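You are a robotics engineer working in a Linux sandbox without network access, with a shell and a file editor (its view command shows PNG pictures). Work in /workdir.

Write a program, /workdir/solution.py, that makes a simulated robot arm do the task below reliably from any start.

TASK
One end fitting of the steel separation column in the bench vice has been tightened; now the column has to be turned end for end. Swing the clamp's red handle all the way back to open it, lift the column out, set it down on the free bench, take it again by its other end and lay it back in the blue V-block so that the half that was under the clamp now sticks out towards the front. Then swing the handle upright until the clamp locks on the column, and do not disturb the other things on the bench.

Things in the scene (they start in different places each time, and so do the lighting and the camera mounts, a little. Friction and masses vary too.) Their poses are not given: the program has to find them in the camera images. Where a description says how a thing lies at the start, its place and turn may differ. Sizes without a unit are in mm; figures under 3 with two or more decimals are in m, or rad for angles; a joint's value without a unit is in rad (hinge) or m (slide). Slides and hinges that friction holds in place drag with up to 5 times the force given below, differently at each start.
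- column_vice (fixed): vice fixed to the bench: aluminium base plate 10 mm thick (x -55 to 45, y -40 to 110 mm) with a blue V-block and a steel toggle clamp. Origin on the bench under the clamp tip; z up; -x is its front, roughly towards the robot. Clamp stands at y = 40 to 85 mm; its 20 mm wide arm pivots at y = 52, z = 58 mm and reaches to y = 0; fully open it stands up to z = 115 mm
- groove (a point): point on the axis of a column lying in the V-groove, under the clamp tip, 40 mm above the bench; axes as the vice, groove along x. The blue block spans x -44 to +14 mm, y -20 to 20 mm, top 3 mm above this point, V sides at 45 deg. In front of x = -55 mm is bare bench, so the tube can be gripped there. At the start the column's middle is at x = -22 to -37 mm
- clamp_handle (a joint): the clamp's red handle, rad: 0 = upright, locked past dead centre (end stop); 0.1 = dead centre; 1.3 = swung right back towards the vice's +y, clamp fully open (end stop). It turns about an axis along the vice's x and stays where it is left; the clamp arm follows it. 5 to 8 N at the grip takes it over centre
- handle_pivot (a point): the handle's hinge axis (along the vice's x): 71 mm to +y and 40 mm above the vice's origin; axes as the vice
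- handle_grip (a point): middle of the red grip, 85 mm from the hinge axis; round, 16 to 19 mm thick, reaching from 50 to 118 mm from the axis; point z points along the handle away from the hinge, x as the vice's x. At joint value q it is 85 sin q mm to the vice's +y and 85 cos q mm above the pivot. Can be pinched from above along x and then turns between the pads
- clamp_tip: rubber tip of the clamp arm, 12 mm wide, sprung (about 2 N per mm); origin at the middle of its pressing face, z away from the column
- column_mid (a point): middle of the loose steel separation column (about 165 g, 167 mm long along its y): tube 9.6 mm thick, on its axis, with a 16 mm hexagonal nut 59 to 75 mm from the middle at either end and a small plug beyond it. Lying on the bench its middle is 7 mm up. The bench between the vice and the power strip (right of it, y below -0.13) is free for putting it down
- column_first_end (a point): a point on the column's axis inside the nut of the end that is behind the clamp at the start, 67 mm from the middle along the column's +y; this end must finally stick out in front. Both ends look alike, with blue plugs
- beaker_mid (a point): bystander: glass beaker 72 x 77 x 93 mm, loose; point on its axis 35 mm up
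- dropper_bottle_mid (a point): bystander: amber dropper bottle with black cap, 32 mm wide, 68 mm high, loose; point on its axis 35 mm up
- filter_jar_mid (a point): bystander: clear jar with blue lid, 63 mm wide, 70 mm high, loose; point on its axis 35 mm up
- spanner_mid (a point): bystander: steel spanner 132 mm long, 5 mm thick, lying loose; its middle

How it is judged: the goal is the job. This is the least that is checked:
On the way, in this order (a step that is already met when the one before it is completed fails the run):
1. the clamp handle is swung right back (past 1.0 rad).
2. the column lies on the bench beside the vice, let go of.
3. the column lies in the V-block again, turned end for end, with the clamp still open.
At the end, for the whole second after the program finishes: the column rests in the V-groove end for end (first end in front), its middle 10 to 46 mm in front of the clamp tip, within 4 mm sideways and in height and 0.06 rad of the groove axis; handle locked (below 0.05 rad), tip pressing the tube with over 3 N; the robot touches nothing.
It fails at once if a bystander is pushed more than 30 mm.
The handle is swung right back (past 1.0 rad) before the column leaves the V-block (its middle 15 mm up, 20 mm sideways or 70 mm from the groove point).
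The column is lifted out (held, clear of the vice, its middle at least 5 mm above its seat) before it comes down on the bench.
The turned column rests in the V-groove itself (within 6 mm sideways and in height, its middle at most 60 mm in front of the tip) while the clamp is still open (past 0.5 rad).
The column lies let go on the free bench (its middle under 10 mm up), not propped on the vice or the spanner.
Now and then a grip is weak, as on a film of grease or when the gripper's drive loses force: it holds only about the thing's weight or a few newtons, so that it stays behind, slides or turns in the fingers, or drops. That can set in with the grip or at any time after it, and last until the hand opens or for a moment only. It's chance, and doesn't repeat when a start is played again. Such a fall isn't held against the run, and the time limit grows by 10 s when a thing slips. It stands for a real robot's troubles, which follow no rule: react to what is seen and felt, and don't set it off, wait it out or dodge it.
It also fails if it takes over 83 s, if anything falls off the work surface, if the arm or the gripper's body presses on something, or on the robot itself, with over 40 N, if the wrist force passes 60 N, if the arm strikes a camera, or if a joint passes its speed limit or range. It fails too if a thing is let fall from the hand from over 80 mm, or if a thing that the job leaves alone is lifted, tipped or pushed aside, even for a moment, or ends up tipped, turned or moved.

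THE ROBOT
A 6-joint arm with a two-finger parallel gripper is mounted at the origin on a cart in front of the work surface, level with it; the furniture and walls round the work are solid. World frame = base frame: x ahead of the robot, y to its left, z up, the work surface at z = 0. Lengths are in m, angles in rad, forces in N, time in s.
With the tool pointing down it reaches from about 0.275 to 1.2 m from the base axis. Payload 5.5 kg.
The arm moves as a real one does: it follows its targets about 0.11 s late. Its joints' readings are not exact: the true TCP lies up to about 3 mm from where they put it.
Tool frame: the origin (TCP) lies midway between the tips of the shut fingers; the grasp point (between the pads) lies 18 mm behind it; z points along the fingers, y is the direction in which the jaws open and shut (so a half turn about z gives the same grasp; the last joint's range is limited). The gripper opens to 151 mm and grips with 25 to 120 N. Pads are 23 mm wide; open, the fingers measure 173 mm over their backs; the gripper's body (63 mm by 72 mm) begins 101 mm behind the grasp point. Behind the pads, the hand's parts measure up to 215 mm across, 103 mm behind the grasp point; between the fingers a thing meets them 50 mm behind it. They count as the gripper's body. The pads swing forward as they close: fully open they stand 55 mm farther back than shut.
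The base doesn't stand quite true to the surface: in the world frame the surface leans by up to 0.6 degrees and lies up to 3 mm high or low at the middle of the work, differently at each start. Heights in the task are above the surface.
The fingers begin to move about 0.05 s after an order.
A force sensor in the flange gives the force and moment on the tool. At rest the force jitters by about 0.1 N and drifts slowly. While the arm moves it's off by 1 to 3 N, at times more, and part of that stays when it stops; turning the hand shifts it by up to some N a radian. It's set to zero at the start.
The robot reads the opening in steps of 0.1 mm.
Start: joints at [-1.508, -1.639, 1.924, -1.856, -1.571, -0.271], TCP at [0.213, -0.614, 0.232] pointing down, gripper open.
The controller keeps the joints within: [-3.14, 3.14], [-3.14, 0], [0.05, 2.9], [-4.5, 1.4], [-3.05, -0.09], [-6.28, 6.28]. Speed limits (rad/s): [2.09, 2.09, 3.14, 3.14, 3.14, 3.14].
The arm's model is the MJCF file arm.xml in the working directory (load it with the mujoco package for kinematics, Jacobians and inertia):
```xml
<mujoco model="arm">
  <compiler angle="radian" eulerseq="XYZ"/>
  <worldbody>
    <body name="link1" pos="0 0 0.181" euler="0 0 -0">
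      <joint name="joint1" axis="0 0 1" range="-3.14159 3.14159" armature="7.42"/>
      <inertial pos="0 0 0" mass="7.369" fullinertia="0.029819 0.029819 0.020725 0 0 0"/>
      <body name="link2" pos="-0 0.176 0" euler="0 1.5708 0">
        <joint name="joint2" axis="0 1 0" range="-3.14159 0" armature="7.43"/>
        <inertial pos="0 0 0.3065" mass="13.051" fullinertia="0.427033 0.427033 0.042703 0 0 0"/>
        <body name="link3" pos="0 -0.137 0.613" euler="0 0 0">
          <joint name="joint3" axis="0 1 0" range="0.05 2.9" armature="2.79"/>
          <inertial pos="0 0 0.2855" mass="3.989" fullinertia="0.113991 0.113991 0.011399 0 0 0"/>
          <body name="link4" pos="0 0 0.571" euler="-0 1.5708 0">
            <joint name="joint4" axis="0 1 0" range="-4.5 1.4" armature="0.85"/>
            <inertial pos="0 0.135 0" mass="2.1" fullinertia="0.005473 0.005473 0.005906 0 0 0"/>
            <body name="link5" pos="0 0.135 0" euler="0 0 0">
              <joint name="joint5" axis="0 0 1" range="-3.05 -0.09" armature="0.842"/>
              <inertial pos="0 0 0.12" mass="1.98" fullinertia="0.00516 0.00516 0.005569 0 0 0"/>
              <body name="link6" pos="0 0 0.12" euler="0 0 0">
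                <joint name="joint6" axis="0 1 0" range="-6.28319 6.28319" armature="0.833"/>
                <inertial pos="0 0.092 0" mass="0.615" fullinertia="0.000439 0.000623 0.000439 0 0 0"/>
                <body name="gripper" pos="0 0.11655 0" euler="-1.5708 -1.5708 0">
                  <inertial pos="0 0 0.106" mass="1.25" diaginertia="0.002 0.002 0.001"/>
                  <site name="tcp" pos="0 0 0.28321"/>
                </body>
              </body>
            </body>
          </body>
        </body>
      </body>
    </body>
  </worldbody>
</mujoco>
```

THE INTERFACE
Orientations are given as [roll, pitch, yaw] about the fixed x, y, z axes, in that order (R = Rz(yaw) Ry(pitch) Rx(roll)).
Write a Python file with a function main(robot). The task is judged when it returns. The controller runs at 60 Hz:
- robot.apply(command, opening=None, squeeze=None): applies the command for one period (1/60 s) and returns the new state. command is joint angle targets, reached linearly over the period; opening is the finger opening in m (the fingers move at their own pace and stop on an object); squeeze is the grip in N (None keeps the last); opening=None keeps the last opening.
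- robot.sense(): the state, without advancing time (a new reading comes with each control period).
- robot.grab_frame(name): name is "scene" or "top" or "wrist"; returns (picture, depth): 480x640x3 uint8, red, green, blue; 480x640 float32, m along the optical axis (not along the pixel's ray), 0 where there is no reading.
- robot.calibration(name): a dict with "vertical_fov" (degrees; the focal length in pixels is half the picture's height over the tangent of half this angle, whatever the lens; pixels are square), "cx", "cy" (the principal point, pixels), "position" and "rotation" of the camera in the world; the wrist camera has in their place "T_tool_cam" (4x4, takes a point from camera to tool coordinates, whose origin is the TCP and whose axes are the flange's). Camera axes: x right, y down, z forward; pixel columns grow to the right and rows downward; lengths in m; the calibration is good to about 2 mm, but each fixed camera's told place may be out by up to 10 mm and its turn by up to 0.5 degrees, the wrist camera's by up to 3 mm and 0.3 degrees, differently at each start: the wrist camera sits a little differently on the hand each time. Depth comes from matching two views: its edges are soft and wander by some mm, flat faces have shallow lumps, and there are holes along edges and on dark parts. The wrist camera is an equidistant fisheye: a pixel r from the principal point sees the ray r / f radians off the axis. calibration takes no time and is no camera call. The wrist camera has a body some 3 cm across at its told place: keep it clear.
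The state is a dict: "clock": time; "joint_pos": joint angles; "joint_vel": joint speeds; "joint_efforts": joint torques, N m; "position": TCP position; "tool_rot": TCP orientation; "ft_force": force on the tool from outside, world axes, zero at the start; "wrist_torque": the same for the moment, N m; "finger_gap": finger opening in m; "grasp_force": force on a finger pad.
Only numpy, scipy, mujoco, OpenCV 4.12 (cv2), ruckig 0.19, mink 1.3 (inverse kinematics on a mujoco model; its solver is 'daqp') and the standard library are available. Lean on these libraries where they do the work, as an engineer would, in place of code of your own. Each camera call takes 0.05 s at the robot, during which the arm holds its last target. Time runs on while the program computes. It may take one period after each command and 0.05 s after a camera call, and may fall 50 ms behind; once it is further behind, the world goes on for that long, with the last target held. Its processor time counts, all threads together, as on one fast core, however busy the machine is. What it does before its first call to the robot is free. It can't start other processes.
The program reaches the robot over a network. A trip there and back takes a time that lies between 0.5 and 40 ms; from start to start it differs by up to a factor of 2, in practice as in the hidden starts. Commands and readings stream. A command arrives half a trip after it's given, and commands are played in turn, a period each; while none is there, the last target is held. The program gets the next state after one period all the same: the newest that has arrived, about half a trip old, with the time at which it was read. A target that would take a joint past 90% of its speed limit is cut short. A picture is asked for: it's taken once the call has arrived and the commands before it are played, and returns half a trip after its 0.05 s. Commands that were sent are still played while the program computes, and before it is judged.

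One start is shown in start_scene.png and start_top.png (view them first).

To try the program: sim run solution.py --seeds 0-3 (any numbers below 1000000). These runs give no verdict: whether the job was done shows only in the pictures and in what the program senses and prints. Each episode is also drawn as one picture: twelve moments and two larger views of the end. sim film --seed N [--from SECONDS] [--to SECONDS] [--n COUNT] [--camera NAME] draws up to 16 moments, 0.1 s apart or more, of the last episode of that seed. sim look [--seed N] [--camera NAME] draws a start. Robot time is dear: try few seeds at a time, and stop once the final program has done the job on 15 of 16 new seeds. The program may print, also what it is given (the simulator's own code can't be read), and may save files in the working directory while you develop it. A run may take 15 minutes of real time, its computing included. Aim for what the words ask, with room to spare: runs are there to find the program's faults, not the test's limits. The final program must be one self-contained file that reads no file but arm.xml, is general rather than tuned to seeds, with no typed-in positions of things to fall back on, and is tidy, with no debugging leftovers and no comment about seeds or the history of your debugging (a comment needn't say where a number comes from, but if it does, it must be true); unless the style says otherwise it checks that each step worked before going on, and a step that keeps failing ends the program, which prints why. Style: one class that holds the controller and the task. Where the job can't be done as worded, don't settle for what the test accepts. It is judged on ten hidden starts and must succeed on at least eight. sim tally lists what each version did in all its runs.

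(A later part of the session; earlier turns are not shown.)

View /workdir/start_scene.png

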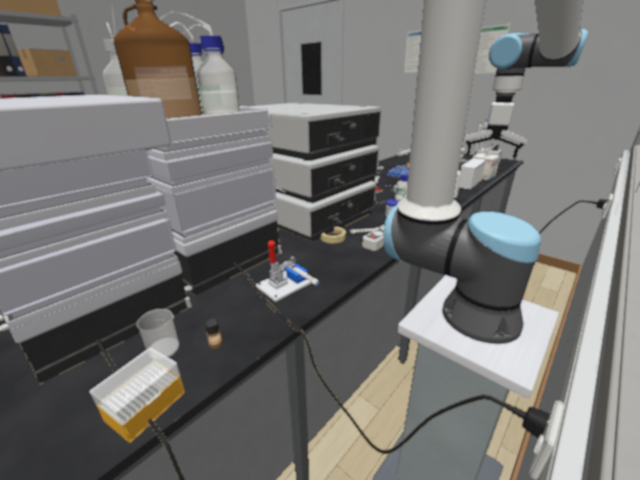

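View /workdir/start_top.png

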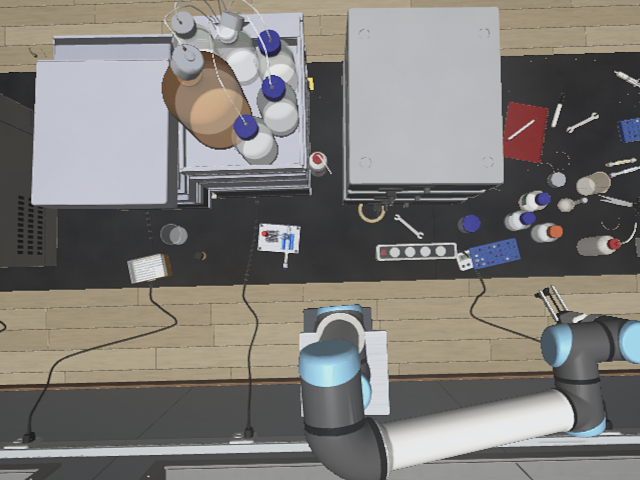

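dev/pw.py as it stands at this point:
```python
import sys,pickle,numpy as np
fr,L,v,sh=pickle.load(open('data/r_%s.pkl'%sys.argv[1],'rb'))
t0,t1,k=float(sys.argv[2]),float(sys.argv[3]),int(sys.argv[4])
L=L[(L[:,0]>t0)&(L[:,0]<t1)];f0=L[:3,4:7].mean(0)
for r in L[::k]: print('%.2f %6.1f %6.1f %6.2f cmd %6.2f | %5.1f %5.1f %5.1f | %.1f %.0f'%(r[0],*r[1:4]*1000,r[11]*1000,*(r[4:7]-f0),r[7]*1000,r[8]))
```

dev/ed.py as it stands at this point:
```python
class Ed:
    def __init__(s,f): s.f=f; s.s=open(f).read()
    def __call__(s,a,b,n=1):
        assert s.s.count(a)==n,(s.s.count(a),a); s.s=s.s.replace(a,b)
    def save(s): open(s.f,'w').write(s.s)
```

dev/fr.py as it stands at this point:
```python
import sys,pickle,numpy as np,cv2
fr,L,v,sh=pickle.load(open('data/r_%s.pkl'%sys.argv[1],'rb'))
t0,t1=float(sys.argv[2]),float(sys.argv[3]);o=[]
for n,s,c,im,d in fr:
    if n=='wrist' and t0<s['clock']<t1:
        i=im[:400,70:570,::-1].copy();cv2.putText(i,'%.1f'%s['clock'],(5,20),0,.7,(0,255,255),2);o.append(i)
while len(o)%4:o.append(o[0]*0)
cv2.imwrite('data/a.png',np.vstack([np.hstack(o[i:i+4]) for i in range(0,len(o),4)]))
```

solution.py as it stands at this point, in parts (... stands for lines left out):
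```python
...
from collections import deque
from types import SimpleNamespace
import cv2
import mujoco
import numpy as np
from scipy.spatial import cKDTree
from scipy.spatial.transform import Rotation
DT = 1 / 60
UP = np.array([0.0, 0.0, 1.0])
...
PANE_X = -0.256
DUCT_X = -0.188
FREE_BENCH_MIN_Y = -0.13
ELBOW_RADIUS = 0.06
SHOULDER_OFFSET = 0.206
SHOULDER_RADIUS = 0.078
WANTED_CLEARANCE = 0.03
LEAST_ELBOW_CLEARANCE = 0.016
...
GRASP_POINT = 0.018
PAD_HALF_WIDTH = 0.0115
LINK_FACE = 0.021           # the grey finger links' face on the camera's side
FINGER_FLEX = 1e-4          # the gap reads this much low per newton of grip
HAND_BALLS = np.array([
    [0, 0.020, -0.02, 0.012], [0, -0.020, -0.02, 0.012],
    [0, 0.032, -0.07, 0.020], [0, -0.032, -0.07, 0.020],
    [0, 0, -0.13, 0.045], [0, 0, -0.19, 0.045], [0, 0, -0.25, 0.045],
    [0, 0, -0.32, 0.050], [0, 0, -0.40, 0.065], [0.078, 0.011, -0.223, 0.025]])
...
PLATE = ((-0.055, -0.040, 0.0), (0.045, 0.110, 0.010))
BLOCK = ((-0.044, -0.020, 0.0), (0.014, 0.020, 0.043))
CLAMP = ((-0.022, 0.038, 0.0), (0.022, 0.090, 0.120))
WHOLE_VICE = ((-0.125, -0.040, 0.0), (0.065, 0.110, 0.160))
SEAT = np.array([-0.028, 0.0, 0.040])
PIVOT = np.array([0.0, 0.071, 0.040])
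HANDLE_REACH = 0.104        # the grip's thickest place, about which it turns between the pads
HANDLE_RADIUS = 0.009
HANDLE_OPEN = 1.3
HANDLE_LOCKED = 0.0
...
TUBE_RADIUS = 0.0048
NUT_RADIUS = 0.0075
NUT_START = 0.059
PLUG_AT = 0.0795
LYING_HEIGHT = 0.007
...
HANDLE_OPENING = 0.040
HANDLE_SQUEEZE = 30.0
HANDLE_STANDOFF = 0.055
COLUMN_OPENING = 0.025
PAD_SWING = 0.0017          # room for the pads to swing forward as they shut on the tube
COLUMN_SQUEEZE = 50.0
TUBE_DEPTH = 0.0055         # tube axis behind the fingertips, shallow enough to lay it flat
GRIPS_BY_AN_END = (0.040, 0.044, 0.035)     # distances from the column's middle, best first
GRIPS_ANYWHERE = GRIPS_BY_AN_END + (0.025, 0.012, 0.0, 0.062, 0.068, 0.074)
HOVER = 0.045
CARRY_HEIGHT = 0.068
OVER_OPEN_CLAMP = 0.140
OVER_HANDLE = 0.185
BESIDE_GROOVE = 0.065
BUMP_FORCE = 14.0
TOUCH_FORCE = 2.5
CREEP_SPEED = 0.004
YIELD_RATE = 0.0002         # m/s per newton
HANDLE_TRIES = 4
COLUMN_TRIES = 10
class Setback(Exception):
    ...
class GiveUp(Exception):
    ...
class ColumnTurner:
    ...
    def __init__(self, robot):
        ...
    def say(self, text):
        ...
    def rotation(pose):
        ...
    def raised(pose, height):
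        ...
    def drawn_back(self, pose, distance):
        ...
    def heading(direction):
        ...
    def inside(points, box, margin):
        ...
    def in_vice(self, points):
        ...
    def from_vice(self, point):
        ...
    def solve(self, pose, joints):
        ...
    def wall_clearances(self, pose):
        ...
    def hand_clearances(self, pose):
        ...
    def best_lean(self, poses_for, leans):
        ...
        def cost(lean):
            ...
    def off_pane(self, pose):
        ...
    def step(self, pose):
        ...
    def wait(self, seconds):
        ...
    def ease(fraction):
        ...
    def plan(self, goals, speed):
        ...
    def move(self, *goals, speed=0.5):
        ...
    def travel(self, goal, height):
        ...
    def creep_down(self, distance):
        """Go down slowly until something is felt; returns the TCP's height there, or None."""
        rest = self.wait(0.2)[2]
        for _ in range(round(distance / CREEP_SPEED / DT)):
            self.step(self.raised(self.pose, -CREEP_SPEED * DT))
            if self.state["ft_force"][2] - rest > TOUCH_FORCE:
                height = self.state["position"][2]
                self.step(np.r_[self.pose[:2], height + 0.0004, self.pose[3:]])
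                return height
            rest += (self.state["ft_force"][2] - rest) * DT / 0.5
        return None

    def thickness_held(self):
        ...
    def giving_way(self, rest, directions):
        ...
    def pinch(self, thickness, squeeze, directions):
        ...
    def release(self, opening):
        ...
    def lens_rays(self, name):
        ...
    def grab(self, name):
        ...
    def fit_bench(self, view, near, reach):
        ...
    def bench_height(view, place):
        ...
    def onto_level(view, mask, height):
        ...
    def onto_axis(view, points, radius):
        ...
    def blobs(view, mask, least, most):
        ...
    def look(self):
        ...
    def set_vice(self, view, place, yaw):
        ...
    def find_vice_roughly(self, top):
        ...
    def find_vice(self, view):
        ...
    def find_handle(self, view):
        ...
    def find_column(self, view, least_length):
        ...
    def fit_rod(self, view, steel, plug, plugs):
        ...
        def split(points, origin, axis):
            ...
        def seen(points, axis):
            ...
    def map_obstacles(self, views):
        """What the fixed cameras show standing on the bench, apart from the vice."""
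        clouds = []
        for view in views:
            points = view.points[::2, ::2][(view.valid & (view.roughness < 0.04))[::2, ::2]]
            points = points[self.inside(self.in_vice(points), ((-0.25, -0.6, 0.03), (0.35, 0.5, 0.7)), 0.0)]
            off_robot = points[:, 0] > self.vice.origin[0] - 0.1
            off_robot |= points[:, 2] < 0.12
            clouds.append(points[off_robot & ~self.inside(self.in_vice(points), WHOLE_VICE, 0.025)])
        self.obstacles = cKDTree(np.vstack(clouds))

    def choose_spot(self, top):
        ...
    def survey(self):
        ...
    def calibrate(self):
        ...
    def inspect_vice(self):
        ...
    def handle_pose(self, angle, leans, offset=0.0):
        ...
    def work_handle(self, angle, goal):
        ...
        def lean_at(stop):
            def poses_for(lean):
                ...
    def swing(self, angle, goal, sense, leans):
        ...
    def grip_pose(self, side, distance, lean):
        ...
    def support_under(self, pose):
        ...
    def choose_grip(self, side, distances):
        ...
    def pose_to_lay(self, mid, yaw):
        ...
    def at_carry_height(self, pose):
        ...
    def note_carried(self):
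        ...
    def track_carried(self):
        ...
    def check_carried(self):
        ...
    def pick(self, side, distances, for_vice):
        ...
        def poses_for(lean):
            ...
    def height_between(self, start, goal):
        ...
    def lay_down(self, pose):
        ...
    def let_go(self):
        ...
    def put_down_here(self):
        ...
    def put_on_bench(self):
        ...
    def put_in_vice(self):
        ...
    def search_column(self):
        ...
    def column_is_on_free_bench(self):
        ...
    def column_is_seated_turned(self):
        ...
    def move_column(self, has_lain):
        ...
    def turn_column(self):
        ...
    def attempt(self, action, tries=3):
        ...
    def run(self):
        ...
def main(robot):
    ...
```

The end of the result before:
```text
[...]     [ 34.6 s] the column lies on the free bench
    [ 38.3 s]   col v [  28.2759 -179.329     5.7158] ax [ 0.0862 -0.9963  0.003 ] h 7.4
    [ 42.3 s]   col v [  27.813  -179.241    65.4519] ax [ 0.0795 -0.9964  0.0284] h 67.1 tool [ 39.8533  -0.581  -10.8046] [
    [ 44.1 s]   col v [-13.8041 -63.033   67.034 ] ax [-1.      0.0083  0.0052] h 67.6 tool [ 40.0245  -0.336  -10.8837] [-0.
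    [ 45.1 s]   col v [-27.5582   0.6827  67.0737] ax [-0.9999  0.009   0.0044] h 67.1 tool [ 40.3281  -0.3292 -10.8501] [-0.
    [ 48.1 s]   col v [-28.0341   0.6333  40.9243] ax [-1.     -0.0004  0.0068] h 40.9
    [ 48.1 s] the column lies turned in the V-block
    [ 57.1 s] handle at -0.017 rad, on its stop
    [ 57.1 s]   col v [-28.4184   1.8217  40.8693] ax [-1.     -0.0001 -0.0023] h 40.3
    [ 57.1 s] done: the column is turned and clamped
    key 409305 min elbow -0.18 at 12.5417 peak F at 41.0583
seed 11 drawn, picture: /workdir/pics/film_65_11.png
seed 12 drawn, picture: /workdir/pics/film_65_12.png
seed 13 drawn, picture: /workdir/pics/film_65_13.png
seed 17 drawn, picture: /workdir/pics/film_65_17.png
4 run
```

```bash
cd /workdir; python dev/pw.py 409305 5.9 7 1 | head -60; python - <<'E'
import pickle,glob,numpy as np
for f in glob.glob('/workdir/data/r_*.pkl'):
    L=pickle.load(open(f,'rb'))[1]; m=(L[:,0]>3.5)&(L[:,0]<7.5)&(L[:,3]<.015); F=L[m,4:7]-L[m,4:7][5]; print(f[-10:],np.linalg.norm(F,axis=1).max().round(1),end='; ')
E
```

```text
5.92  467.8   15.0   3.20 cmd   2.75 |   0.1  -0.1   0.2 | 0.0 0
5.93  467.8   15.0   3.14 cmd   2.68 |  -0.0   0.0  -0.2 | 0.0 0
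5.95  467.8   15.0   3.07 cmd   2.61 |  -0.0   0.1   0.1 | -0.0 0
5.97  467.8   15.0   3.00 cmd   2.55 |   0.4   0.0   0.4 | 0.0 0
5.98  467.8   15.0   2.93 cmd   2.48 |   0.3   0.1   0.5 | 0.0 0
6.00  467.8   15.0   2.87 cmd   2.41 |   0.5  -0.0   0.3 | 0.0 0
6.02  467.8   15.0   2.80 cmd   2.35 |   0.5   0.2   0.5 | 0.0 0
6.03  467.8   15.0   2.73 cmd   2.28 |   0.3   0.1   0.4 | 0.0 0
6.05  467.8   15.0   2.67 cmd   2.21 |   0.4   0.5   0.6 | 0.0 0
6.07  467.8   15.0   2.60 cmd   2.15 |  -0.1   0.3   0.5 | 0.0 0
6.08  467.8   15.0   2.53 cmd   2.08 |   0.0   0.4   0.3 | -0.0 0
6.10  467.8   15.0   2.47 cmd   2.01 |   0.1   0.5   0.1 | 0.0 0
6.12  467.8   15.0   2.40 cmd   1.95 |  -0.1   0.3   0.3 | -0.0 0
6.13  467.8   15.0   2.33 cmd   1.88 |  -0.1   0.3   0.4 | -0.0 0
6.15  467.8   15.0   2.27 cmd   1.81 |  -0.2   0.2   0.3 | 0.0 0
6.17  467.8   15.0   2.20 cmd   1.75 |  -0.3   0.3   0.2 | 0.0 0
6.18  467.8   15.0   2.13 cmd   1.68 |   0.0   0.6   0.2 | 0.0 0
6.20  467.8   15.0   2.07 cmd   1.61 |  -0.2   0.2   0.2 | -0.0 0
6.22  467.8   15.0   2.00 cmd   1.55 |   0.1   0.2   0.3 | 0.0 0
6.23  467.8   15.0   1.93 cmd   1.48 |  -0.3   0.2   0.3 | -0.0 0
6.25  467.8   15.0   1.87 cmd   1.41 |   0.0   0.1   0.4 | 0.0 0
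6.27  467.8   15.0   1.80 cmd   1.35 |  -0.1   0.1   0.4 | 0.0 0
6.28  467.8   15.0   1.73 cmd   1.28 |  -0.3   0.3   1.9 | 0.0 1
6.30  467.8   15.0   1.69 cmd   1.21 |  -1.8   0.9   5.8 | 0.0 3
6.32  467.9   15.0   1.67 cmd   2.09 |  -3.8   1.7   9.9 | 0.0 5
6.33  467.9   15.0   1.65 cmd   2.12 |  -4.9   2.0  12.8 | 0.0 6
6.35  467.9   15.0   1.65 cmd   2.26 |  -6.1   2.5  14.9 | 0.0 7
6.37  467.9   15.0   1.70 cmd   1.48 |  -4.4   1.7   9.1 | 0.0 4
6.38  467.9   15.0   1.75 cmd   1.55 |  -0.9   0.1   1.7 | 0.0 1
6.40  467.8   15.0   1.81 cmd   1.61 |  -0.2  -0.3   0.4 | 0.0 0
6.42  467.9   15.0   1.84 cmd   1.68 |   0.0   0.0   0.8 | 0.0 0
6.43  467.9   15.0   1.83 cmd   1.75 |  -0.1  -0.1   0.4 | 0.0 0
6.45  467.9   15.0   1.80 cmd   1.81 |   0.0  -0.2   0.1 | 0.0 0
6.47  467.9   15.0   1.76 cmd   1.88 |   0.1  -0.2   0.3 | 0.0 0
6.48  467.9   15.0   1.75 cmd   1.95 |   0.3  -0.0   0.9 | 0.0 0
6.50  467.9   15.0   1.76 cmd   2.01 |   0.1  -0.2   0.3 | 0.0 0
6.52  467.9   15.0   1.78 cmd   2.08 |   0.1  -0.3   0.1 | 0.0 0
6.53  467.8   15.0   1.80 cmd   2.15 |   0.0  -0.2   0.0 | 0.0 0
6.55  467.8   15.0   1.83 cmd   2.15 |   0.1   0.0  -0.2 | 0.0 0
6.57  467.8   15.0   1.88 cmd   2.15 |   0.2  -0.1  -0.0 | 0.0 0
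6.58  467.8   15.0   1.92 cmd   2.15 |   0.2   0.2   0.0 | -0.0 0
6.60  467.8   15.0   1.97 cmd   2.15 |   0.2  -0.1  -0.2 | 0.0 0
6.62  467.8   15.0   2.02 cmd   2.15 |   0.3   0.1   0.3 | 0.0 0
6.63  467.8   15.0   2.05 cmd   2.15 |   0.2  -0.0   0.3 | 0.0 0
6.65  467.8   15.0   2.08 cmd   2.15 |   0.3  -0.0  -0.1 | 0.0 0
6.67  467.8   15.0   2.11 cmd   2.15 |   0.3  -0.3   0.1 | 0.0 0
6.68  467.8   15.0   2.12 cmd   2.15 |   0.2  -0.2  -0.0 | 0.0 0
6.70  467.8   15.0   2.13 cmd   2.15 |   0.1  -0.3  -0.2 | -0.0 0
6.72  467.8   15.0   2.14 cmd   2.15 |   0.2  -0.1  -0.1 | -0.0 0
6.73  467.8   15.0   2.15 cmd   2.15 |   0.0  -0.4   0.1 | 0.0 0
6.75  467.8   15.0   2.15 cmd   2.15 |   0.0  -0.0  -0.0 | 0.0 0
6.77  467.8   15.0   2.15 cmd   2.15 |   0.1  -0.0  -0.0 | -0.0 0
6.78  467.8   15.0   2.15 cmd   2.15 |  -0.2  -0.1  -0.1 | 0.0 0
6.80  467.8   15.0   2.15 cmd   2.15 |   0.0  -0.1  -0.1 | 0.0 0
6.82  467.8   15.0   2.15 cmd   2.15 |  -0.0  -0.1  -0.2 | -0.0 0
6.83  467.8   15.0   2.15 cmd   2.15 |   0.3  -0.1  -0.1 | 0.0 0
6.85  467.8   15.0   2.15 cmd   2.16 |   0.1  -0.1  -0.0 | -0.0 0
6.87  467.8   15.0   2.15 cmd   2.23 |   0.0   0.1  -0.2 | 0.0 0
6.88  467.8   15.0   2.15 cmd   2.42 |   0.2  -0.1  -0.1 | 0.0 0
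6.90  467.8   15.0   2.15 cmd   2.77 |   0.2  -0.0  -0.4 | -0.0 0
421363.pkl 12.3; 393566.pkl 12.4; 428281.pkl 11.3; 411346.pkl 14.9; 418946.pkl 11.6; 409305.pkl 17.3; 428913.pkl 14.6; 386582.pkl 9.2; 399233.pkl 14.2; 429575.pkl 16.1; 407899.pkl 13.2; 386126.pkl 9.4; 403902.pkl 12.6; 386911.pkl 10.0;
```

```bash
cd /workdir; python - <<'E'
import sys; sys.path.insert(0,'dev')
from ed import Ed
rep=Ed('solution.py')
rep('''height + 0.0004, self.pose[3:]])
''','''height + 0.0004, self.pose[3:]])
                self.wait(0.15)
''')
rep.save()
E
sed -n 1,110p solution.py; sed -n '/def calibrate/,$p' solution.py; awk 'length>120' solution.py
```

```text
"""Turn the separation column end for end in the bench vice.

A hand pose is (x, y, z, yaw, lean): the TCP, the heading of the tool's x axis (the
wrist camera's side), and how far the hand leans from the vertical towards that side.
"""
from collections import deque
from types import SimpleNamespace

import cv2
import mujoco
import numpy as np
from scipy.spatial import cKDTree
from scipy.spatial.transform import Rotation

DT = 1 / 60
UP = np.array([0.0, 0.0, 1.0])

# The cell. Behind the cart is a wall with a cable duct and a pane that the cameras cannot see.
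PANE_X = -0.256
DUCT_X = -0.188
FREE_BENCH_MIN_Y = -0.13
ELBOW_RADIUS = 0.06
SHOULDER_OFFSET = 0.206
SHOULDER_RADIUS = 0.078
WANTED_CLEARANCE = 0.03
LEAST_ELBOW_CLEARANCE = 0.016

# The hand. Its outline is a set of balls (x, y, z, radius) in the tool frame.
GRASP_POINT = 0.018
PAD_HALF_WIDTH = 0.0115
LINK_FACE = 0.021           # the grey finger links' face on the camera's side
FINGER_FLEX = 1e-4          # the gap reads this much low per newton of grip
HAND_BALLS = np.array([
    [0, 0.020, -0.02, 0.012], [0, -0.020, -0.02, 0.012],
    [0, 0.032, -0.07, 0.020], [0, -0.032, -0.07, 0.020],
    [0, 0, -0.13, 0.045], [0, 0, -0.19, 0.045], [0, 0, -0.25, 0.045],
    [0, 0, -0.32, 0.050], [0, 0, -0.40, 0.065], [0.078, 0.011, -0.223, 0.025]])

# The vice, in its own frame. Boxes are (lowest corner, highest corner).
PLATE = ((-0.055, -0.040, 0.0), (0.045, 0.110, 0.010))
BLOCK = ((-0.044, -0.020, 0.0), (0.014, 0.020, 0.043))
CLAMP = ((-0.022, 0.038, 0.0), (0.022, 0.090, 0.120))
WHOLE_VICE = ((-0.125, -0.040, 0.0), (0.065, 0.110, 0.160))
SEAT = np.array([-0.028, 0.0, 0.040])
PIVOT = np.array([0.0, 0.071, 0.040])
HANDLE_REACH = 0.104        # the grip's thickest place, about which it turns between the pads
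HANDLE_RADIUS = 0.009
HANDLE_OPEN = 1.3
HANDLE_LOCKED = 0.0

# The column.
TUBE_RADIUS = 0.0048
NUT_RADIUS = 0.0075
NUT_START = 0.059
PLUG_AT = 0.0795
LYING_HEIGHT = 0.007

# How the job is done.
HANDLE_OPENING = 0.040
HANDLE_SQUEEZE = 30.0
HANDLE_STANDOFF = 0.055
COLUMN_OPENING = 0.025
PAD_SWING = 0.0017          # room for the pads to swing forward as they shut on the tube
COLUMN_SQUEEZE = 50.0
TUBE_DEPTH = 0.0055         # tube axis behind the fingertips, shallow enough to lay it flat
GRIPS_BY_AN_END = (0.040, 0.044, 0.035)     # distances from the column's middle, best first
GRIPS_ANYWHERE = GRIPS_BY_AN_END + (0.025, 0.012, 0.0, 0.062, 0.068, 0.074)
HOVER = 0.045
CARRY_HEIGHT = 0.068
OVER_OPEN_CLAMP = 0.140
OVER_HANDLE = 0.185
BESIDE_GROOVE = 0.065
BUMP_FORCE = 14.0
TOUCH_FORCE = 2.5
CREEP_SPEED = 0.004
YIELD_RATE = 0.0002         # m/s per newton
HANDLE_TRIES = 4
COLUMN_TRIES = 10


class Setback(Exception):
    """A step did not work; it may be tried again."""


class GiveUp(Exception):
    """The job cannot be finished."""


class ColumnTurner:
    """Controller, perception and task sequence."""

    def __init__(self, robot):
        self.robot = robot
        self.model = mujoco.MjModel.from_xml_path("arm.xml")
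        self.data = mujoco.MjData(self.model)
        self.lenses = {name: self.lens_rays(name) for name in ("scene", "top", "wrist")}
        self.state = robot.sense()
        self.joints = np.array(self.state["joint_pos"])
        self.pose = np.r_[self.state["position"], self.state["tool_rot"][2], 0.0]
        self.trail = deque([self.pose], maxlen=18)
        self.force_drift = np.zeros(3)
        self.opening = 0.0
        self.squeeze = HANDLE_SQUEEZE
        self.camera_shift = np.zeros(3)     # correction of the wrist camera's place, tool frame
        self.bench_z = 0.0
        self.obstacles = None
        self.spot = None                    # where the column's middle is put on the bench
        self.vice = None
        self.seat = None                    # where the column's middle goes in the V-block
        self.column = None                  # .mid, and .axis pointing at the first end
    def calibrate(self):
        """Correct the wrist camera: sideways by the finger links it sees, in height by a touch."""
        above = np.r_[self.spot[:2], 0.055, -np.pi / 2, 0.0]
        self.move(self.off_pane(self.raised(above, 0.035)), above)
        view = self.look()
        links = (view.points[view.valid & view.bright] - view.tcp) @ view.tool
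        links = links[self.inside(links, ((0.012, -0.045, -0.125), (0.028, 0.045, -0.075)), 0.0)]
        if len(links) < 500:
            raise Setback("the wrist camera does not show the fingers")
        middle = (np.median(links[links[:, 1] > 0], axis=0) + np.median(links[links[:, 1] < 0], axis=0)) / 2
        self.camera_shift[:2] += [LINK_FACE, 0.0] - middle[:2]
        seen = self.bench_height(view, self.spot)
        self.move(np.r_[above[:2], seen + 0.006, above[3:]], speed=0.12)
        felt = self.creep_down(0.012)
        self.move(self.raised(self.pose, 0.02))
        if felt is None:
            raise Setback("the bench is not where the wrist camera shows it")
        self.camera_shift[2] += seen - felt
        self.bench_z = felt
        self.spot[2] = felt + LYING_HEIGHT

    def inspect_vice(self):
        self.opening = HANDLE_OPENING
        place = self.from_vice(np.array([0.0, PIVOT[1], OVER_HANDLE]))
        yaw = self.vice.yaw - np.pi / 2
        lean = self.best_lean(lambda lean: [np.r_[place, yaw, lean]], np.arange(-0.45, 0.31, 0.05))
        self.travel(self.off_pane(np.r_[place, yaw, lean]), OVER_HANDLE)
        self.find_vice(self.look())
        if not self.find_column(self.view, 0.11):
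            raise Setback("the column is not seen in the vice")
        self.say(f"vice at {np.round(self.vice.origin, 3)}, turned {self.vice.yaw:.2f} rad")

    # -------------------------------------------------------------------- handle

    def handle_pose(self, angle, leans, offset=0.0):
        """The hand on the grip; leans are its leans with the handle locked and open."""
        grip = self.from_vice(PIVOT + [offset, HANDLE_REACH * np.sin(angle), HANDLE_REACH * np.cos(angle)])
        lean = leans[0] + (leans[1] - leans[0]) * angle / HANDLE_OPEN
        return self.drawn_back(np.r_[grip, self.vice.yaw - np.pi / 2, lean], -GRASP_POINT)

    def work_handle(self, angle, goal):
        """Swing the handle from about this angle to the stop at the goal; returns the angle first seen."""
        def lean_at(stop):
            def poses_for(lean):
                grip = self.handle_pose(stop, (lean, lean))
                return grip, self.drawn_back(grip, HANDLE_STANDOFF)
            return self.best_lean(poses_for, np.arange(-0.5, 0.51, 0.05))

        sense = np.sign(goal - angle)
        leans = lean_at(HANDLE_LOCKED), lean_at(HANDLE_OPEN)
        self.opening = HANDLE_OPENING
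        self.travel(self.off_pane(self.drawn_back(self.handle_pose(angle, leans), HANDLE_STANDOFF)), OVER_OPEN_CLAMP)
        angle, offset = self.find_handle(self.look())
        first_seen = angle
        for _ in range(HANDLE_TRIES):
            at_stop = False
            try:
                grip = self.handle_pose(angle, leans, offset)
                self.move(self.off_pane(self.drawn_back(grip, HANDLE_STANDOFF)), grip, speed=0.2)
                at_stop = self.swing(angle, goal, sense, leans)
            except Setback as setback:
                self.say(f"setback: {setback}")
            self.release(HANDLE_OPENING)
            self.move(self.off_pane(self.drawn_back(self.pose, HANDLE_STANDOFF)))
            angle, offset = self.find_handle(self.look())
            self.say(f"handle at {angle:.3f} rad, {'on' if at_stop else 'not on'} its stop")
            if sense * (goal - angle) < (0.04 if at_stop else 0.02):
                return first_seen
        raise GiveUp(f"the handle stays at {angle:.2f} rad and does not go to {goal:.2f}")

    def swing(self, angle, goal, sense, leans):
        """Pinch the handle and lead it round, giving way to side forces; True if it stops dead."""
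        across = self.vice.axes[:, 0]
        rest = self.pinch(2 * HANDLE_RADIUS, HANDLE_SQUEEZE, [across])
        give = self.pose - self.handle_pose(angle, leans)
        rate = 0.0
        while (left := sense * (goal - angle)) > -0.10:
            rate = min(rate + 1.5 * DT, 0.8, np.sqrt(0.07 ** 2 + 2.0 * max(left - 0.025, 0)))
            angle += sense * rate * DT
            outwards = self.vice.axes @ [0, np.sin(angle), np.cos(angle)]
            give += self.giving_way(rest, [across, outwards])
            self.step(self.handle_pose(angle, leans) + give)
            if self.thickness_held() < 0.012:
                raise Setback("the handle slid out of the fingers")
            drag = sense * (rest - self.state["ft_force"]) @ np.cross(outwards, across)
            if drag > (14.0 if left < 0.04 else 30.0):
                self.step(self.handle_pose(angle - sense * 0.015, leans) + give)
                return True
        return False

    # -------------------------------------------------------------------- column

    def grip_pose(self, side, distance, lean):
        """The hand on the half towards side * axis, with its camera facing the other half."""
        outwards = side * self.column.axis
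        tube = self.column.mid + distance * outwards
        return self.drawn_back(np.r_[tube, self.heading(-outwards), lean], -TUBE_DEPTH)

    def support_under(self, pose):
        """The height of whatever the open fingers would come down on at this pose."""
        view = self.view
        points = view.points[view.valid & (view.roughness < 0.005)]
        points = points[np.abs(points[:, :2] - np.float32(pose[:2])).max(axis=1) < 0.07]
        points = points[~self.inside((points - view.tcp) @ view.tool, ((-0.05, -0.09, -0.3), (0.05, 0.09, 0.012)), 0.0)]
        x, y, z = np.abs((points - pose[:3]) @ self.rotation(np.r_[pose[:4], 0.0])).T
        under_tips = points[(x < 0.014) & (y > 0.011) & (y < 0.026), 2]
        under_links = points[(x < 0.030) & (y < 0.048), 2] - 0.045
        heights = np.sort(np.r_[under_tips, under_links, np.full(12, self.bench_height(view, pose))])
        return heights[-12]

    def choose_grip(self, side, distances):
        """The first of these distances from the middle at which the fingers have room, or None."""
        for distance in distances:
            pose = self.grip_pose(side, distance, 0.0)
            if pose[2] + TUBE_DEPTH - self.support_under(pose) > 0.0035:
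                return distance
        return None

    def pose_to_lay(self, mid, yaw):
        """The hand pose that holds the carried column level with its middle here."""
        far = np.sign(self.carried.axis[0]) * self.carried.axis
        pose = np.array([0, 0, 0, yaw, np.clip(np.arctan2(-far[2], far[0]), -0.45, 0.45)])
        pose[:3] = mid - self.rotation(pose) @ (self.carried.mid * [1, 0, 1])
        return pose

    def at_carry_height(self, pose):
        return np.r_[pose[:2], self.bench_z + CARRY_HEIGHT - TUBE_DEPTH, pose[3:]]

    def note_carried(self):
        turn = self.rotation(self.pose)
        self.carried = SimpleNamespace(mid=(self.column.mid - self.pose[:3]) @ turn, axis=self.column.axis @ turn)

    def track_carried(self):
        """Keep the column's estimate with the hand, so that its ends are known if it drops."""
        turn = self.rotation(self.trail[-min(12, len(self.trail))])
        self.column = SimpleNamespace(mid=self.state["position"] + turn @ self.carried.mid,
                                      axis=turn @ self.carried.axis)
        if self.state["finger_gap"] < 0.0015:
            self.carried = None
            raise Setback("the column slid out of the fingers")

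    def check_carried(self):
        """Look at the column in the hand; returns whether it has kept its place there."""
        before = self.carried
        if not self.find_column(self.look(), 0.06):
            return False
        self.note_carried()
        if np.linalg.norm(np.cross(self.carried.mid, self.carried.axis)) > 0.025:
            self.carried = None
            raise Setback("the column has left the fingers")
        turned = np.linalg.norm(self.carried.axis - before.axis)
        shifted = np.linalg.norm(self.carried.mid - before.mid)
        return turned < 0.08 and shifted < 0.007

    def pick(self, side, distances, for_vice):
        """Take the column by one half and lift it to carrying height."""
        distance = self.choose_grip(side, distances)

        def poses_for(lean):
            grip = self.grip_pose(side, distance, lean)
            poses = [self.raised(grip, HOVER), self.at_carry_height(grip)]
            if for_vice:
                tube = self.from_vice(SEAT - [distance, BESIDE_GROOVE / 2, 0])
                poses.append(self.at_carry_height(np.r_[tube, self.vice.yaw, lean]))
            return poses

        lean = self.best_lean(poses_for, np.arange(-0.3, 0.36, 0.025))
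        hover = self.off_pane(self.raised(self.grip_pose(side, distance, lean), HOVER))
        self.opening = COLUMN_OPENING
        self.travel(hover, self.height_between(self.pose, hover))
        self.look()
        if self.seat is None:
            self.find_vice(self.view)
        if not self.find_column(self.view, 0.11):
            raise Setback("the column is not where it was")
        if self.seat is None:
            self.seat = self.from_vice(np.r_[SEAT[0], self.in_vice(self.column.mid)[1:]])
        distance = self.choose_grip(side, distances)
        if distance is None:
            raise Setback("there is no room for the fingers")
        grip = self.grip_pose(side, distance, lean)
        touch_down = self.support_under(grip) + PAD_HALF_WIDTH * abs(np.sin(lean))
        over = self.raised(grip, 0.025)
        if grip[2] > touch_down + 0.004:
            self.move(over, grip, speed=0.15)
        else:
            self.move(over, np.r_[grip[:2], touch_down + 0.001, grip[3:]], speed=0.12)
            felt = self.creep_down(max(self.pose[2] - grip[2] + PAD_SWING, 0.0))
            lowest = self.pose[2] if felt is None else felt
            self.move(np.r_[grip[:2], max(grip[2], lowest + PAD_SWING), grip[3:]])
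        radius = NUT_RADIUS if distance + PAD_HALF_WIDTH > NUT_START else TUBE_RADIUS
        self.pinch(2 * radius, COLUMN_SQUEEZE, [UP, self.rotation(grip)[:, 1]])
        self.note_carried()
        taken_at = self.pose
        lifted = self.at_carry_height(taken_at)
        lifted[2] = max(lifted[2], taken_at[2] + 0.02)
        self.move(self.off_pane(lifted), speed=0.15)
        if not self.check_carried():
            self.lay_down(taken_at)
            raise Setback("the column moved in the fingers as it was lifted")

    def height_between(self, start, goal):
        """How high the empty hand must go between two poses."""
        way = self.in_vice(np.linspace(start[:3], goal[:3], 12))
        return OVER_OPEN_CLAMP if way[:, 1].max() > 0.012 else CARRY_HEIGHT

    def lay_down(self, pose):
        """Lower the column until it is felt to rest, and let go."""
        try:
            self.move(self.raised(pose, 0.0045), speed=0.08)
            self.creep_down(0.008)
        except Setback as setback:
            self.say(f"setback: {setback}")
        self.let_go()

    def let_go(self):
        self.carried = None
        self.release(COLUMN_OPENING)
        self.move(self.off_pane(self.raised(self.pose, HOVER)))

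    def put_down_here(self):
        over_vice = self.inside(self.in_vice(self.pose[:3]) * [1, 1, 0], PLATE, 0.02)
        floor = self.bench_z + (BLOCK[1][2] if over_vice else 0.0)
        self.lay_down(np.r_[self.pose[:2], min(floor + 0.005, self.pose[2]), self.pose[3:]])

    def put_on_bench(self):
        """Lay the carried column on the free bench, its far end pointing away from the vice."""
        yaw = -np.pi / 2 if self.pose[3] < 0.75 * np.pi else 1.5 * np.pi
        aside = max(self.in_vice(self.pose[:3])[1] + BESIDE_GROOVE, 0.0)
        self.move(self.off_pane(np.r_[self.pose[:3] - aside * self.vice.axes[:, 1], self.pose[3:]]),
                  self.off_pane(self.at_carry_height(self.pose_to_lay(self.spot, yaw))), speed=0.25)
        self.check_carried()
        self.lay_down(self.off_pane(self.pose_to_lay(self.spot, yaw)))

    def put_in_vice(self):
        """Bring the carried column in from the open side of the V-block and lay it in."""
        try:
            for aside in (BESIDE_GROOVE, 0.0):
                pose = self.pose_to_lay(self.seat - aside * self.vice.axes[:, 1], self.vice.yaw)
                self.move(self.off_pane(self.at_carry_height(pose)), speed=0.25)
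                if not self.check_carried():
                    raise Setback("the column moved in the fingers on the way")
        except Setback as setback:
            if not self.carried:
                raise
            self.say(f"setback: {setback}")
            self.put_on_bench()
        else:
            self.lay_down(self.pose_to_lay(self.seat, self.vice.yaw))

    def search_column(self):
        """Look for the column from here, then from above each place where it may be."""
        if self.find_column(self.look(), 0.11):
            return
        places = [(self.column.mid, self.pose[3]), (self.from_vice(SEAT), self.vice.yaw),
                  (self.spot, self.vice.yaw), (self.from_vice(SEAT), self.vice.yaw - np.pi / 2)]
        for place, yaw in places:
            tcp = np.r_[place[:2] - 0.05 * np.array([np.cos(yaw), np.sin(yaw)]), self.bench_z + OVER_OPEN_CLAMP]
            lean = self.best_lean(lambda lean: [np.r_[tcp, yaw, lean]], np.arange(-0.3, 0.36, 0.05))
            self.travel(self.off_pane(np.r_[tcp, yaw, lean]), OVER_OPEN_CLAMP)
            if self.find_column(self.look(), 0.11):
                return
        raise GiveUp("the column cannot be found")

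    def column_is_on_free_bench(self):
        axis = self.column.mid + np.outer(np.linspace(-PLUG_AT, PLUG_AT, 17), self.column.axis)
        off_vice = not self.inside(self.in_vice(axis), PLATE, NUT_RADIUS).any()
        near_spot = np.linalg.norm(self.column.mid - self.spot) < 0.05
        height = self.column.mid[2] - self.bench_height(self.view, self.column.mid)
        return off_vice and near_spot and height < 0.01 and abs(self.column.axis[2]) < 0.05

    def column_is_seated_turned(self):
        along, sideways, height = (self.column.mid - self.seat) @ self.vice.axes
        skew = np.linalg.norm(self.column.axis + self.vice.axes[:, 0])
        return abs(along) < 0.011 and abs(sideways) < 0.003 and abs(height) < 0.003 and skew < 0.045

    def move_column(self, has_lain):
        """Take the column to the V-block if it is ready for that, else to the free bench."""
        facing = abs(self.heading(-self.column.axis))
        if has_lain and facing < 2.1 and self.choose_grip(1, GRIPS_BY_AN_END) is not None:
            self.pick(1, GRIPS_BY_AN_END, for_vice=True)
            self.put_in_vice()
            return
        for side in (1, -1) if facing < np.pi / 2 else (-1, 1):
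            if self.choose_grip(side, GRIPS_ANYWHERE) is not None:
                self.pick(side, GRIPS_ANYWHERE, for_vice=False)
                self.put_on_bench()
                return
        raise Setback("the column lies where the fingers have no room")

    def turn_column(self):
        """Move the column on from wherever it is seen, until it lies turned in the V-block."""
        has_lain = False
        for _ in range(COLUMN_TRIES):
            try:
                self.move_column(has_lain)
            except Setback as setback:
                self.say(f"setback: {setback}")
                if self.carried:
                    self.put_down_here()
                elif self.opening < COLUMN_OPENING:
                    self.let_go()
            self.search_column()
            if self.column_is_on_free_bench():
                has_lain = True
                self.say("the column lies on the free bench")
            elif has_lain and self.column_is_seated_turned():
                self.say("the column lies turned in the V-block")
                return
        raise GiveUp("the column does not get back into the V-block")

    # ---------------------------------------------------------------------- task

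    def attempt(self, action, tries=3):
        for _ in range(tries):
            try:
                return action()
            except Setback as setback:
                self.say(f"setback: {setback}")
                reason = setback
        raise GiveUp(reason)

    def run(self):
        try:
            self.attempt(self.survey)
            self.attempt(self.calibrate)
            self.attempt(self.inspect_vice)
            seen_locked = self.work_handle(HANDLE_LOCKED, HANDLE_OPEN)
            self.turn_column()
            self.work_handle(HANDLE_OPEN, seen_locked)
            if not (self.find_column(self.view, 0.11) and self.column_is_seated_turned()):
                raise GiveUp("the column is not seated under the locked clamp")
            self.say("done: the column is turned and clamped")
        except (GiveUp, Setback) as reason:
            self.say(f"gave up: {reason}")


def main(robot):
    ColumnTurner(robot).run()
```

```bash
cd /workdir; python - <<'E'
import sys; sys.path.insert(0,'dev')
from ed import Ed
rep=Ed('solution.py')
rep('''FREE_BENCH_MIN_Y = -0.13
ELBOW_RADIUS''','''FREE_BENCH_MIN_Y = -0.13

# The arm.
ELBOW_RADIUS''')
rep("HANDLE_TRIES = 4","HANDLE_TRIES = 5")
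rep('''PAD_SWING = 0.0017          # room for the pads to swing forward as they shut on the tube
COLUMN_SQUEEZE = 50.0
''','''COLUMN_SQUEEZE = 50.0
PAD_SWING = 0.0017          # room for the pads to swing forward as they shut on the tube
''')
rep('''        points = points[~self.inside((points - view.tcp) @ view.tool, ((-0.05, -0.09, -0.3), (0.05, 0.09, 0.012)), 0.0)]
        x, y, z = np.abs((points - pose[:3]) @ self.rotation(np.r_[pose[:4], 0.0])).T
''','''        points = points[~self.inside((points - view.tcp) @ view.tool, HAND_BOX, 0.0)]
        x, y = np.abs((points - pose[:3]) @ self.rotation(np.r_[pose[:4], 0.0])).T[:2]
''')
rep("# The hand. Its outline is a set of balls (x, y, z, radius) in the tool frame.","# The hand, in the tool frame. Boxes are (lowest corner, highest corner), balls (x, y, z, radius).")
rep("# The vice, in its own frame. Boxes are (lowest corner, highest corner).","# The vice, in its own frame.")
rep("HAND_BALLS = np","LINK_BOX = ((0.012, -0.045, -0.125), (0.028, 0.045, -0.075))\nHAND_BOX = ((-0.05, -0.09, -0.3), (0.05, 0.09, 0.012))\nHAND_BALLS = np")
rep("self.inside(links, ((0.012, -0.045, -0.125), (0.028, 0.045, -0.075)), 0.0)","self.inside(links, LINK_BOX, 0.0)")
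rep("WHOLE_VICE = ((-0.125, -0.040, 0.0), (0.065, 0.110, 0.160))\n","WHOLE_VICE = ((-0.125, -0.040, 0.0), (0.065, 0.110, 0.160))\nSURROUNDINGS = ((-0.25, -0.6, 0.03), (0.35, 0.5, 0.7))\n")
rep("self.in_vice(points), ((-0.25, -0.6, 0.03), (0.35, 0.5, 0.7)), 0.0)","self.in_vice(points), SURROUNDINGS, 0.0)")
rep.save()
E
python dev/fr.py 386582 17 39; sim run solution.py --seeds 100-107
```

View /workdir/data/a.png

```text
seed 100: ran (49.8 s, 0.46 s of it while the program computed)
  peaks (forces smoothed over 0.04 s; joint_speed as a share of its limit): {'wrist_N': 17.87, 'joint_speed': 0.76}
  printed:
    [  8.5 s] vice at [0.458 0.236 0.001], turned -0.20 rad
    [ 15.5 s] handle at 1.286 rad, on its stop
    [ 25.7 s] the column lies on the free bench
    [ 39.3 s] the column lies turned in the V-block
    [ 48.5 s] handle at -0.003 rad, not on its stop
    [ 48.5 s] done: the column is turned and clamped
seed 101: ran (48.91 s, 0.47 s of it while the program computed)
  peaks (forces smoothed over 0.04 s; joint_speed as a share of its limit): {'wrist_N': 17.94, 'joint_speed': 0.78}
  printed:
    [  8.7 s] vice at [ 0.544  0.162 -0.   ], turned 0.05 rad
    [ 15.2 s] handle at 1.288 rad, on its stop
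    [ 25.8 s] the column lies on the free bench
    [ 38.8 s] the column lies turned in the V-block
    [ 47.5 s] handle at -0.028 rad, on its stop
    [ 47.5 s] done: the column is turned and clamped
seed 102: ran (48.44 s, 0.91 s of it while the program computed)
  peaks (forces smoothed over 0.04 s; joint_speed as a share of its limit): {'wrist_N': 17.78, 'joint_speed': 0.77}
  printed:
    [  8.0 s] vice at [0.467 0.226 0.001], turned -0.13 rad
    [ 14.4 s] handle at 1.286 rad, on its stop
    [ 24.8 s] the column lies on the free bench
    [ 38.5 s] the column lies turned in the V-block
    [ 47.1 s] handle at -0.027 rad, on its stop
    [ 47.1 s] done: the column is turned and clamped
seed 103: ran (50.13 s, 0.47 s of it while the program computed)
  peaks (forces smoothed over 0.04 s; joint_speed as a share of its limit): {'wrist_N': 24.13, 'joint_speed': 0.81}
  printed:
    [  8.7 s] vice at [ 0.444  0.169 -0.   ], turned 0.21 rad
    [ 15.7 s] handle at 1.288 rad, on its stop
    [ 26.3 s] the column lies on the free bench
    [ 39.6 s] the column lies turned in the V-block
    [ 48.8 s] handle at 0.017 rad, not on its stop
    [ 48.8 s] done: the column is turned and clamped
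seed 104: ran (49.76 s, 0.62 s of it while the program computed)
  peaks (forces smoothed over 0.04 s; joint_speed as a share of its limit): {'wrist_N': 17.0, 'joint_speed': 0.79}
  printed:
    [  9.1 s] vice at [0.537 0.288 0.002], turned -0.24 rad
    [ 15.8 s] handle at 1.286 rad, on its stop
    [ 26.1 s] the column lies on the free bench
    [ 39.5 s] the column lies turned in the V-block
    [ 48.5 s] handle at 0.002 rad, on its stop
    [ 48.5 s] done: the column is turned and clamped
seed 105: ran (49.59 s, 0.42 s of it while the program computed)
  peaks (forces smoothed over 0.04 s; joint_speed as a share of its limit): {'wrist_N': 17.43, 'joint_speed': 0.77}
  printed:
    [  9.2 s] vice at [0.47  0.309 0.005], turned -0.01 rad
    [ 15.9 s] handle at 1.288 rad, on its stop
    [ 26.4 s] the column lies on the free bench
    [ 39.6 s] the column lies turned in the V-block
    [ 48.3 s] handle at -0.025 rad, on its stop
    [ 48.3 s] done: the column is turned and clamped
seed 106: stopped at 27.71 s: the arm or the gripper's body pressed on something with over 40 N (arm wrist2 on detector_unit_3_c2) (27.71 s, 0.34 s of it while the program computed)
  peaks (forces smoothed over 0.04 s; joint_speed as a share of its limit): {'wrist_N': 17.22, 'joint_speed': 0.8}
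  printed:
    [  8.7 s] vice at [0.465 0.132 0.002], turned -0.04 rad
    [ 15.7 s] handle at 1.289 rad, on its stop
    [ 26.0 s] the column lies on the free bench
seed 107: ran (49.01 s, 0.75 s of it while the program computed)
  peaks (forces smoothed over 0.04 s; joint_speed as a share of its limit): {'wrist_N': 18.43, 'joint_speed': 0.78}
  printed:
    [  8.3 s] vice at [0.466 0.22  0.001], turned 0.13 rad
    [ 15.0 s] handle at 1.282 rad, on its stop
    [ 25.6 s] the column lies on the free bench
    [ 38.8 s] the column lies turned in the V-block
    [ 47.6 s] handle at -0.021 rad, on its stop
    [ 47.6 s] done: the column is turned and clamped
seed 100 drawn, picture: /workdir/pics/film_73_100.png
seed 101 drawn, picture: /workdir/pics/film_73_101.png
seed 102 drawn, picture: /workdir/pics/film_73_102.png
seed 103 drawn, picture: /workdir/pics/film_73_103.png
seed 104 drawn, picture: /workdir/pics/film_73_104.png
seed 105 drawn, picture: /workdir/pics/film_73_105.png
seed 106 drawn, picture: /workdir/pics/film_73_106.png
seed 107 drawn, picture: /workdir/pics/film_73_107.png
8 run
```

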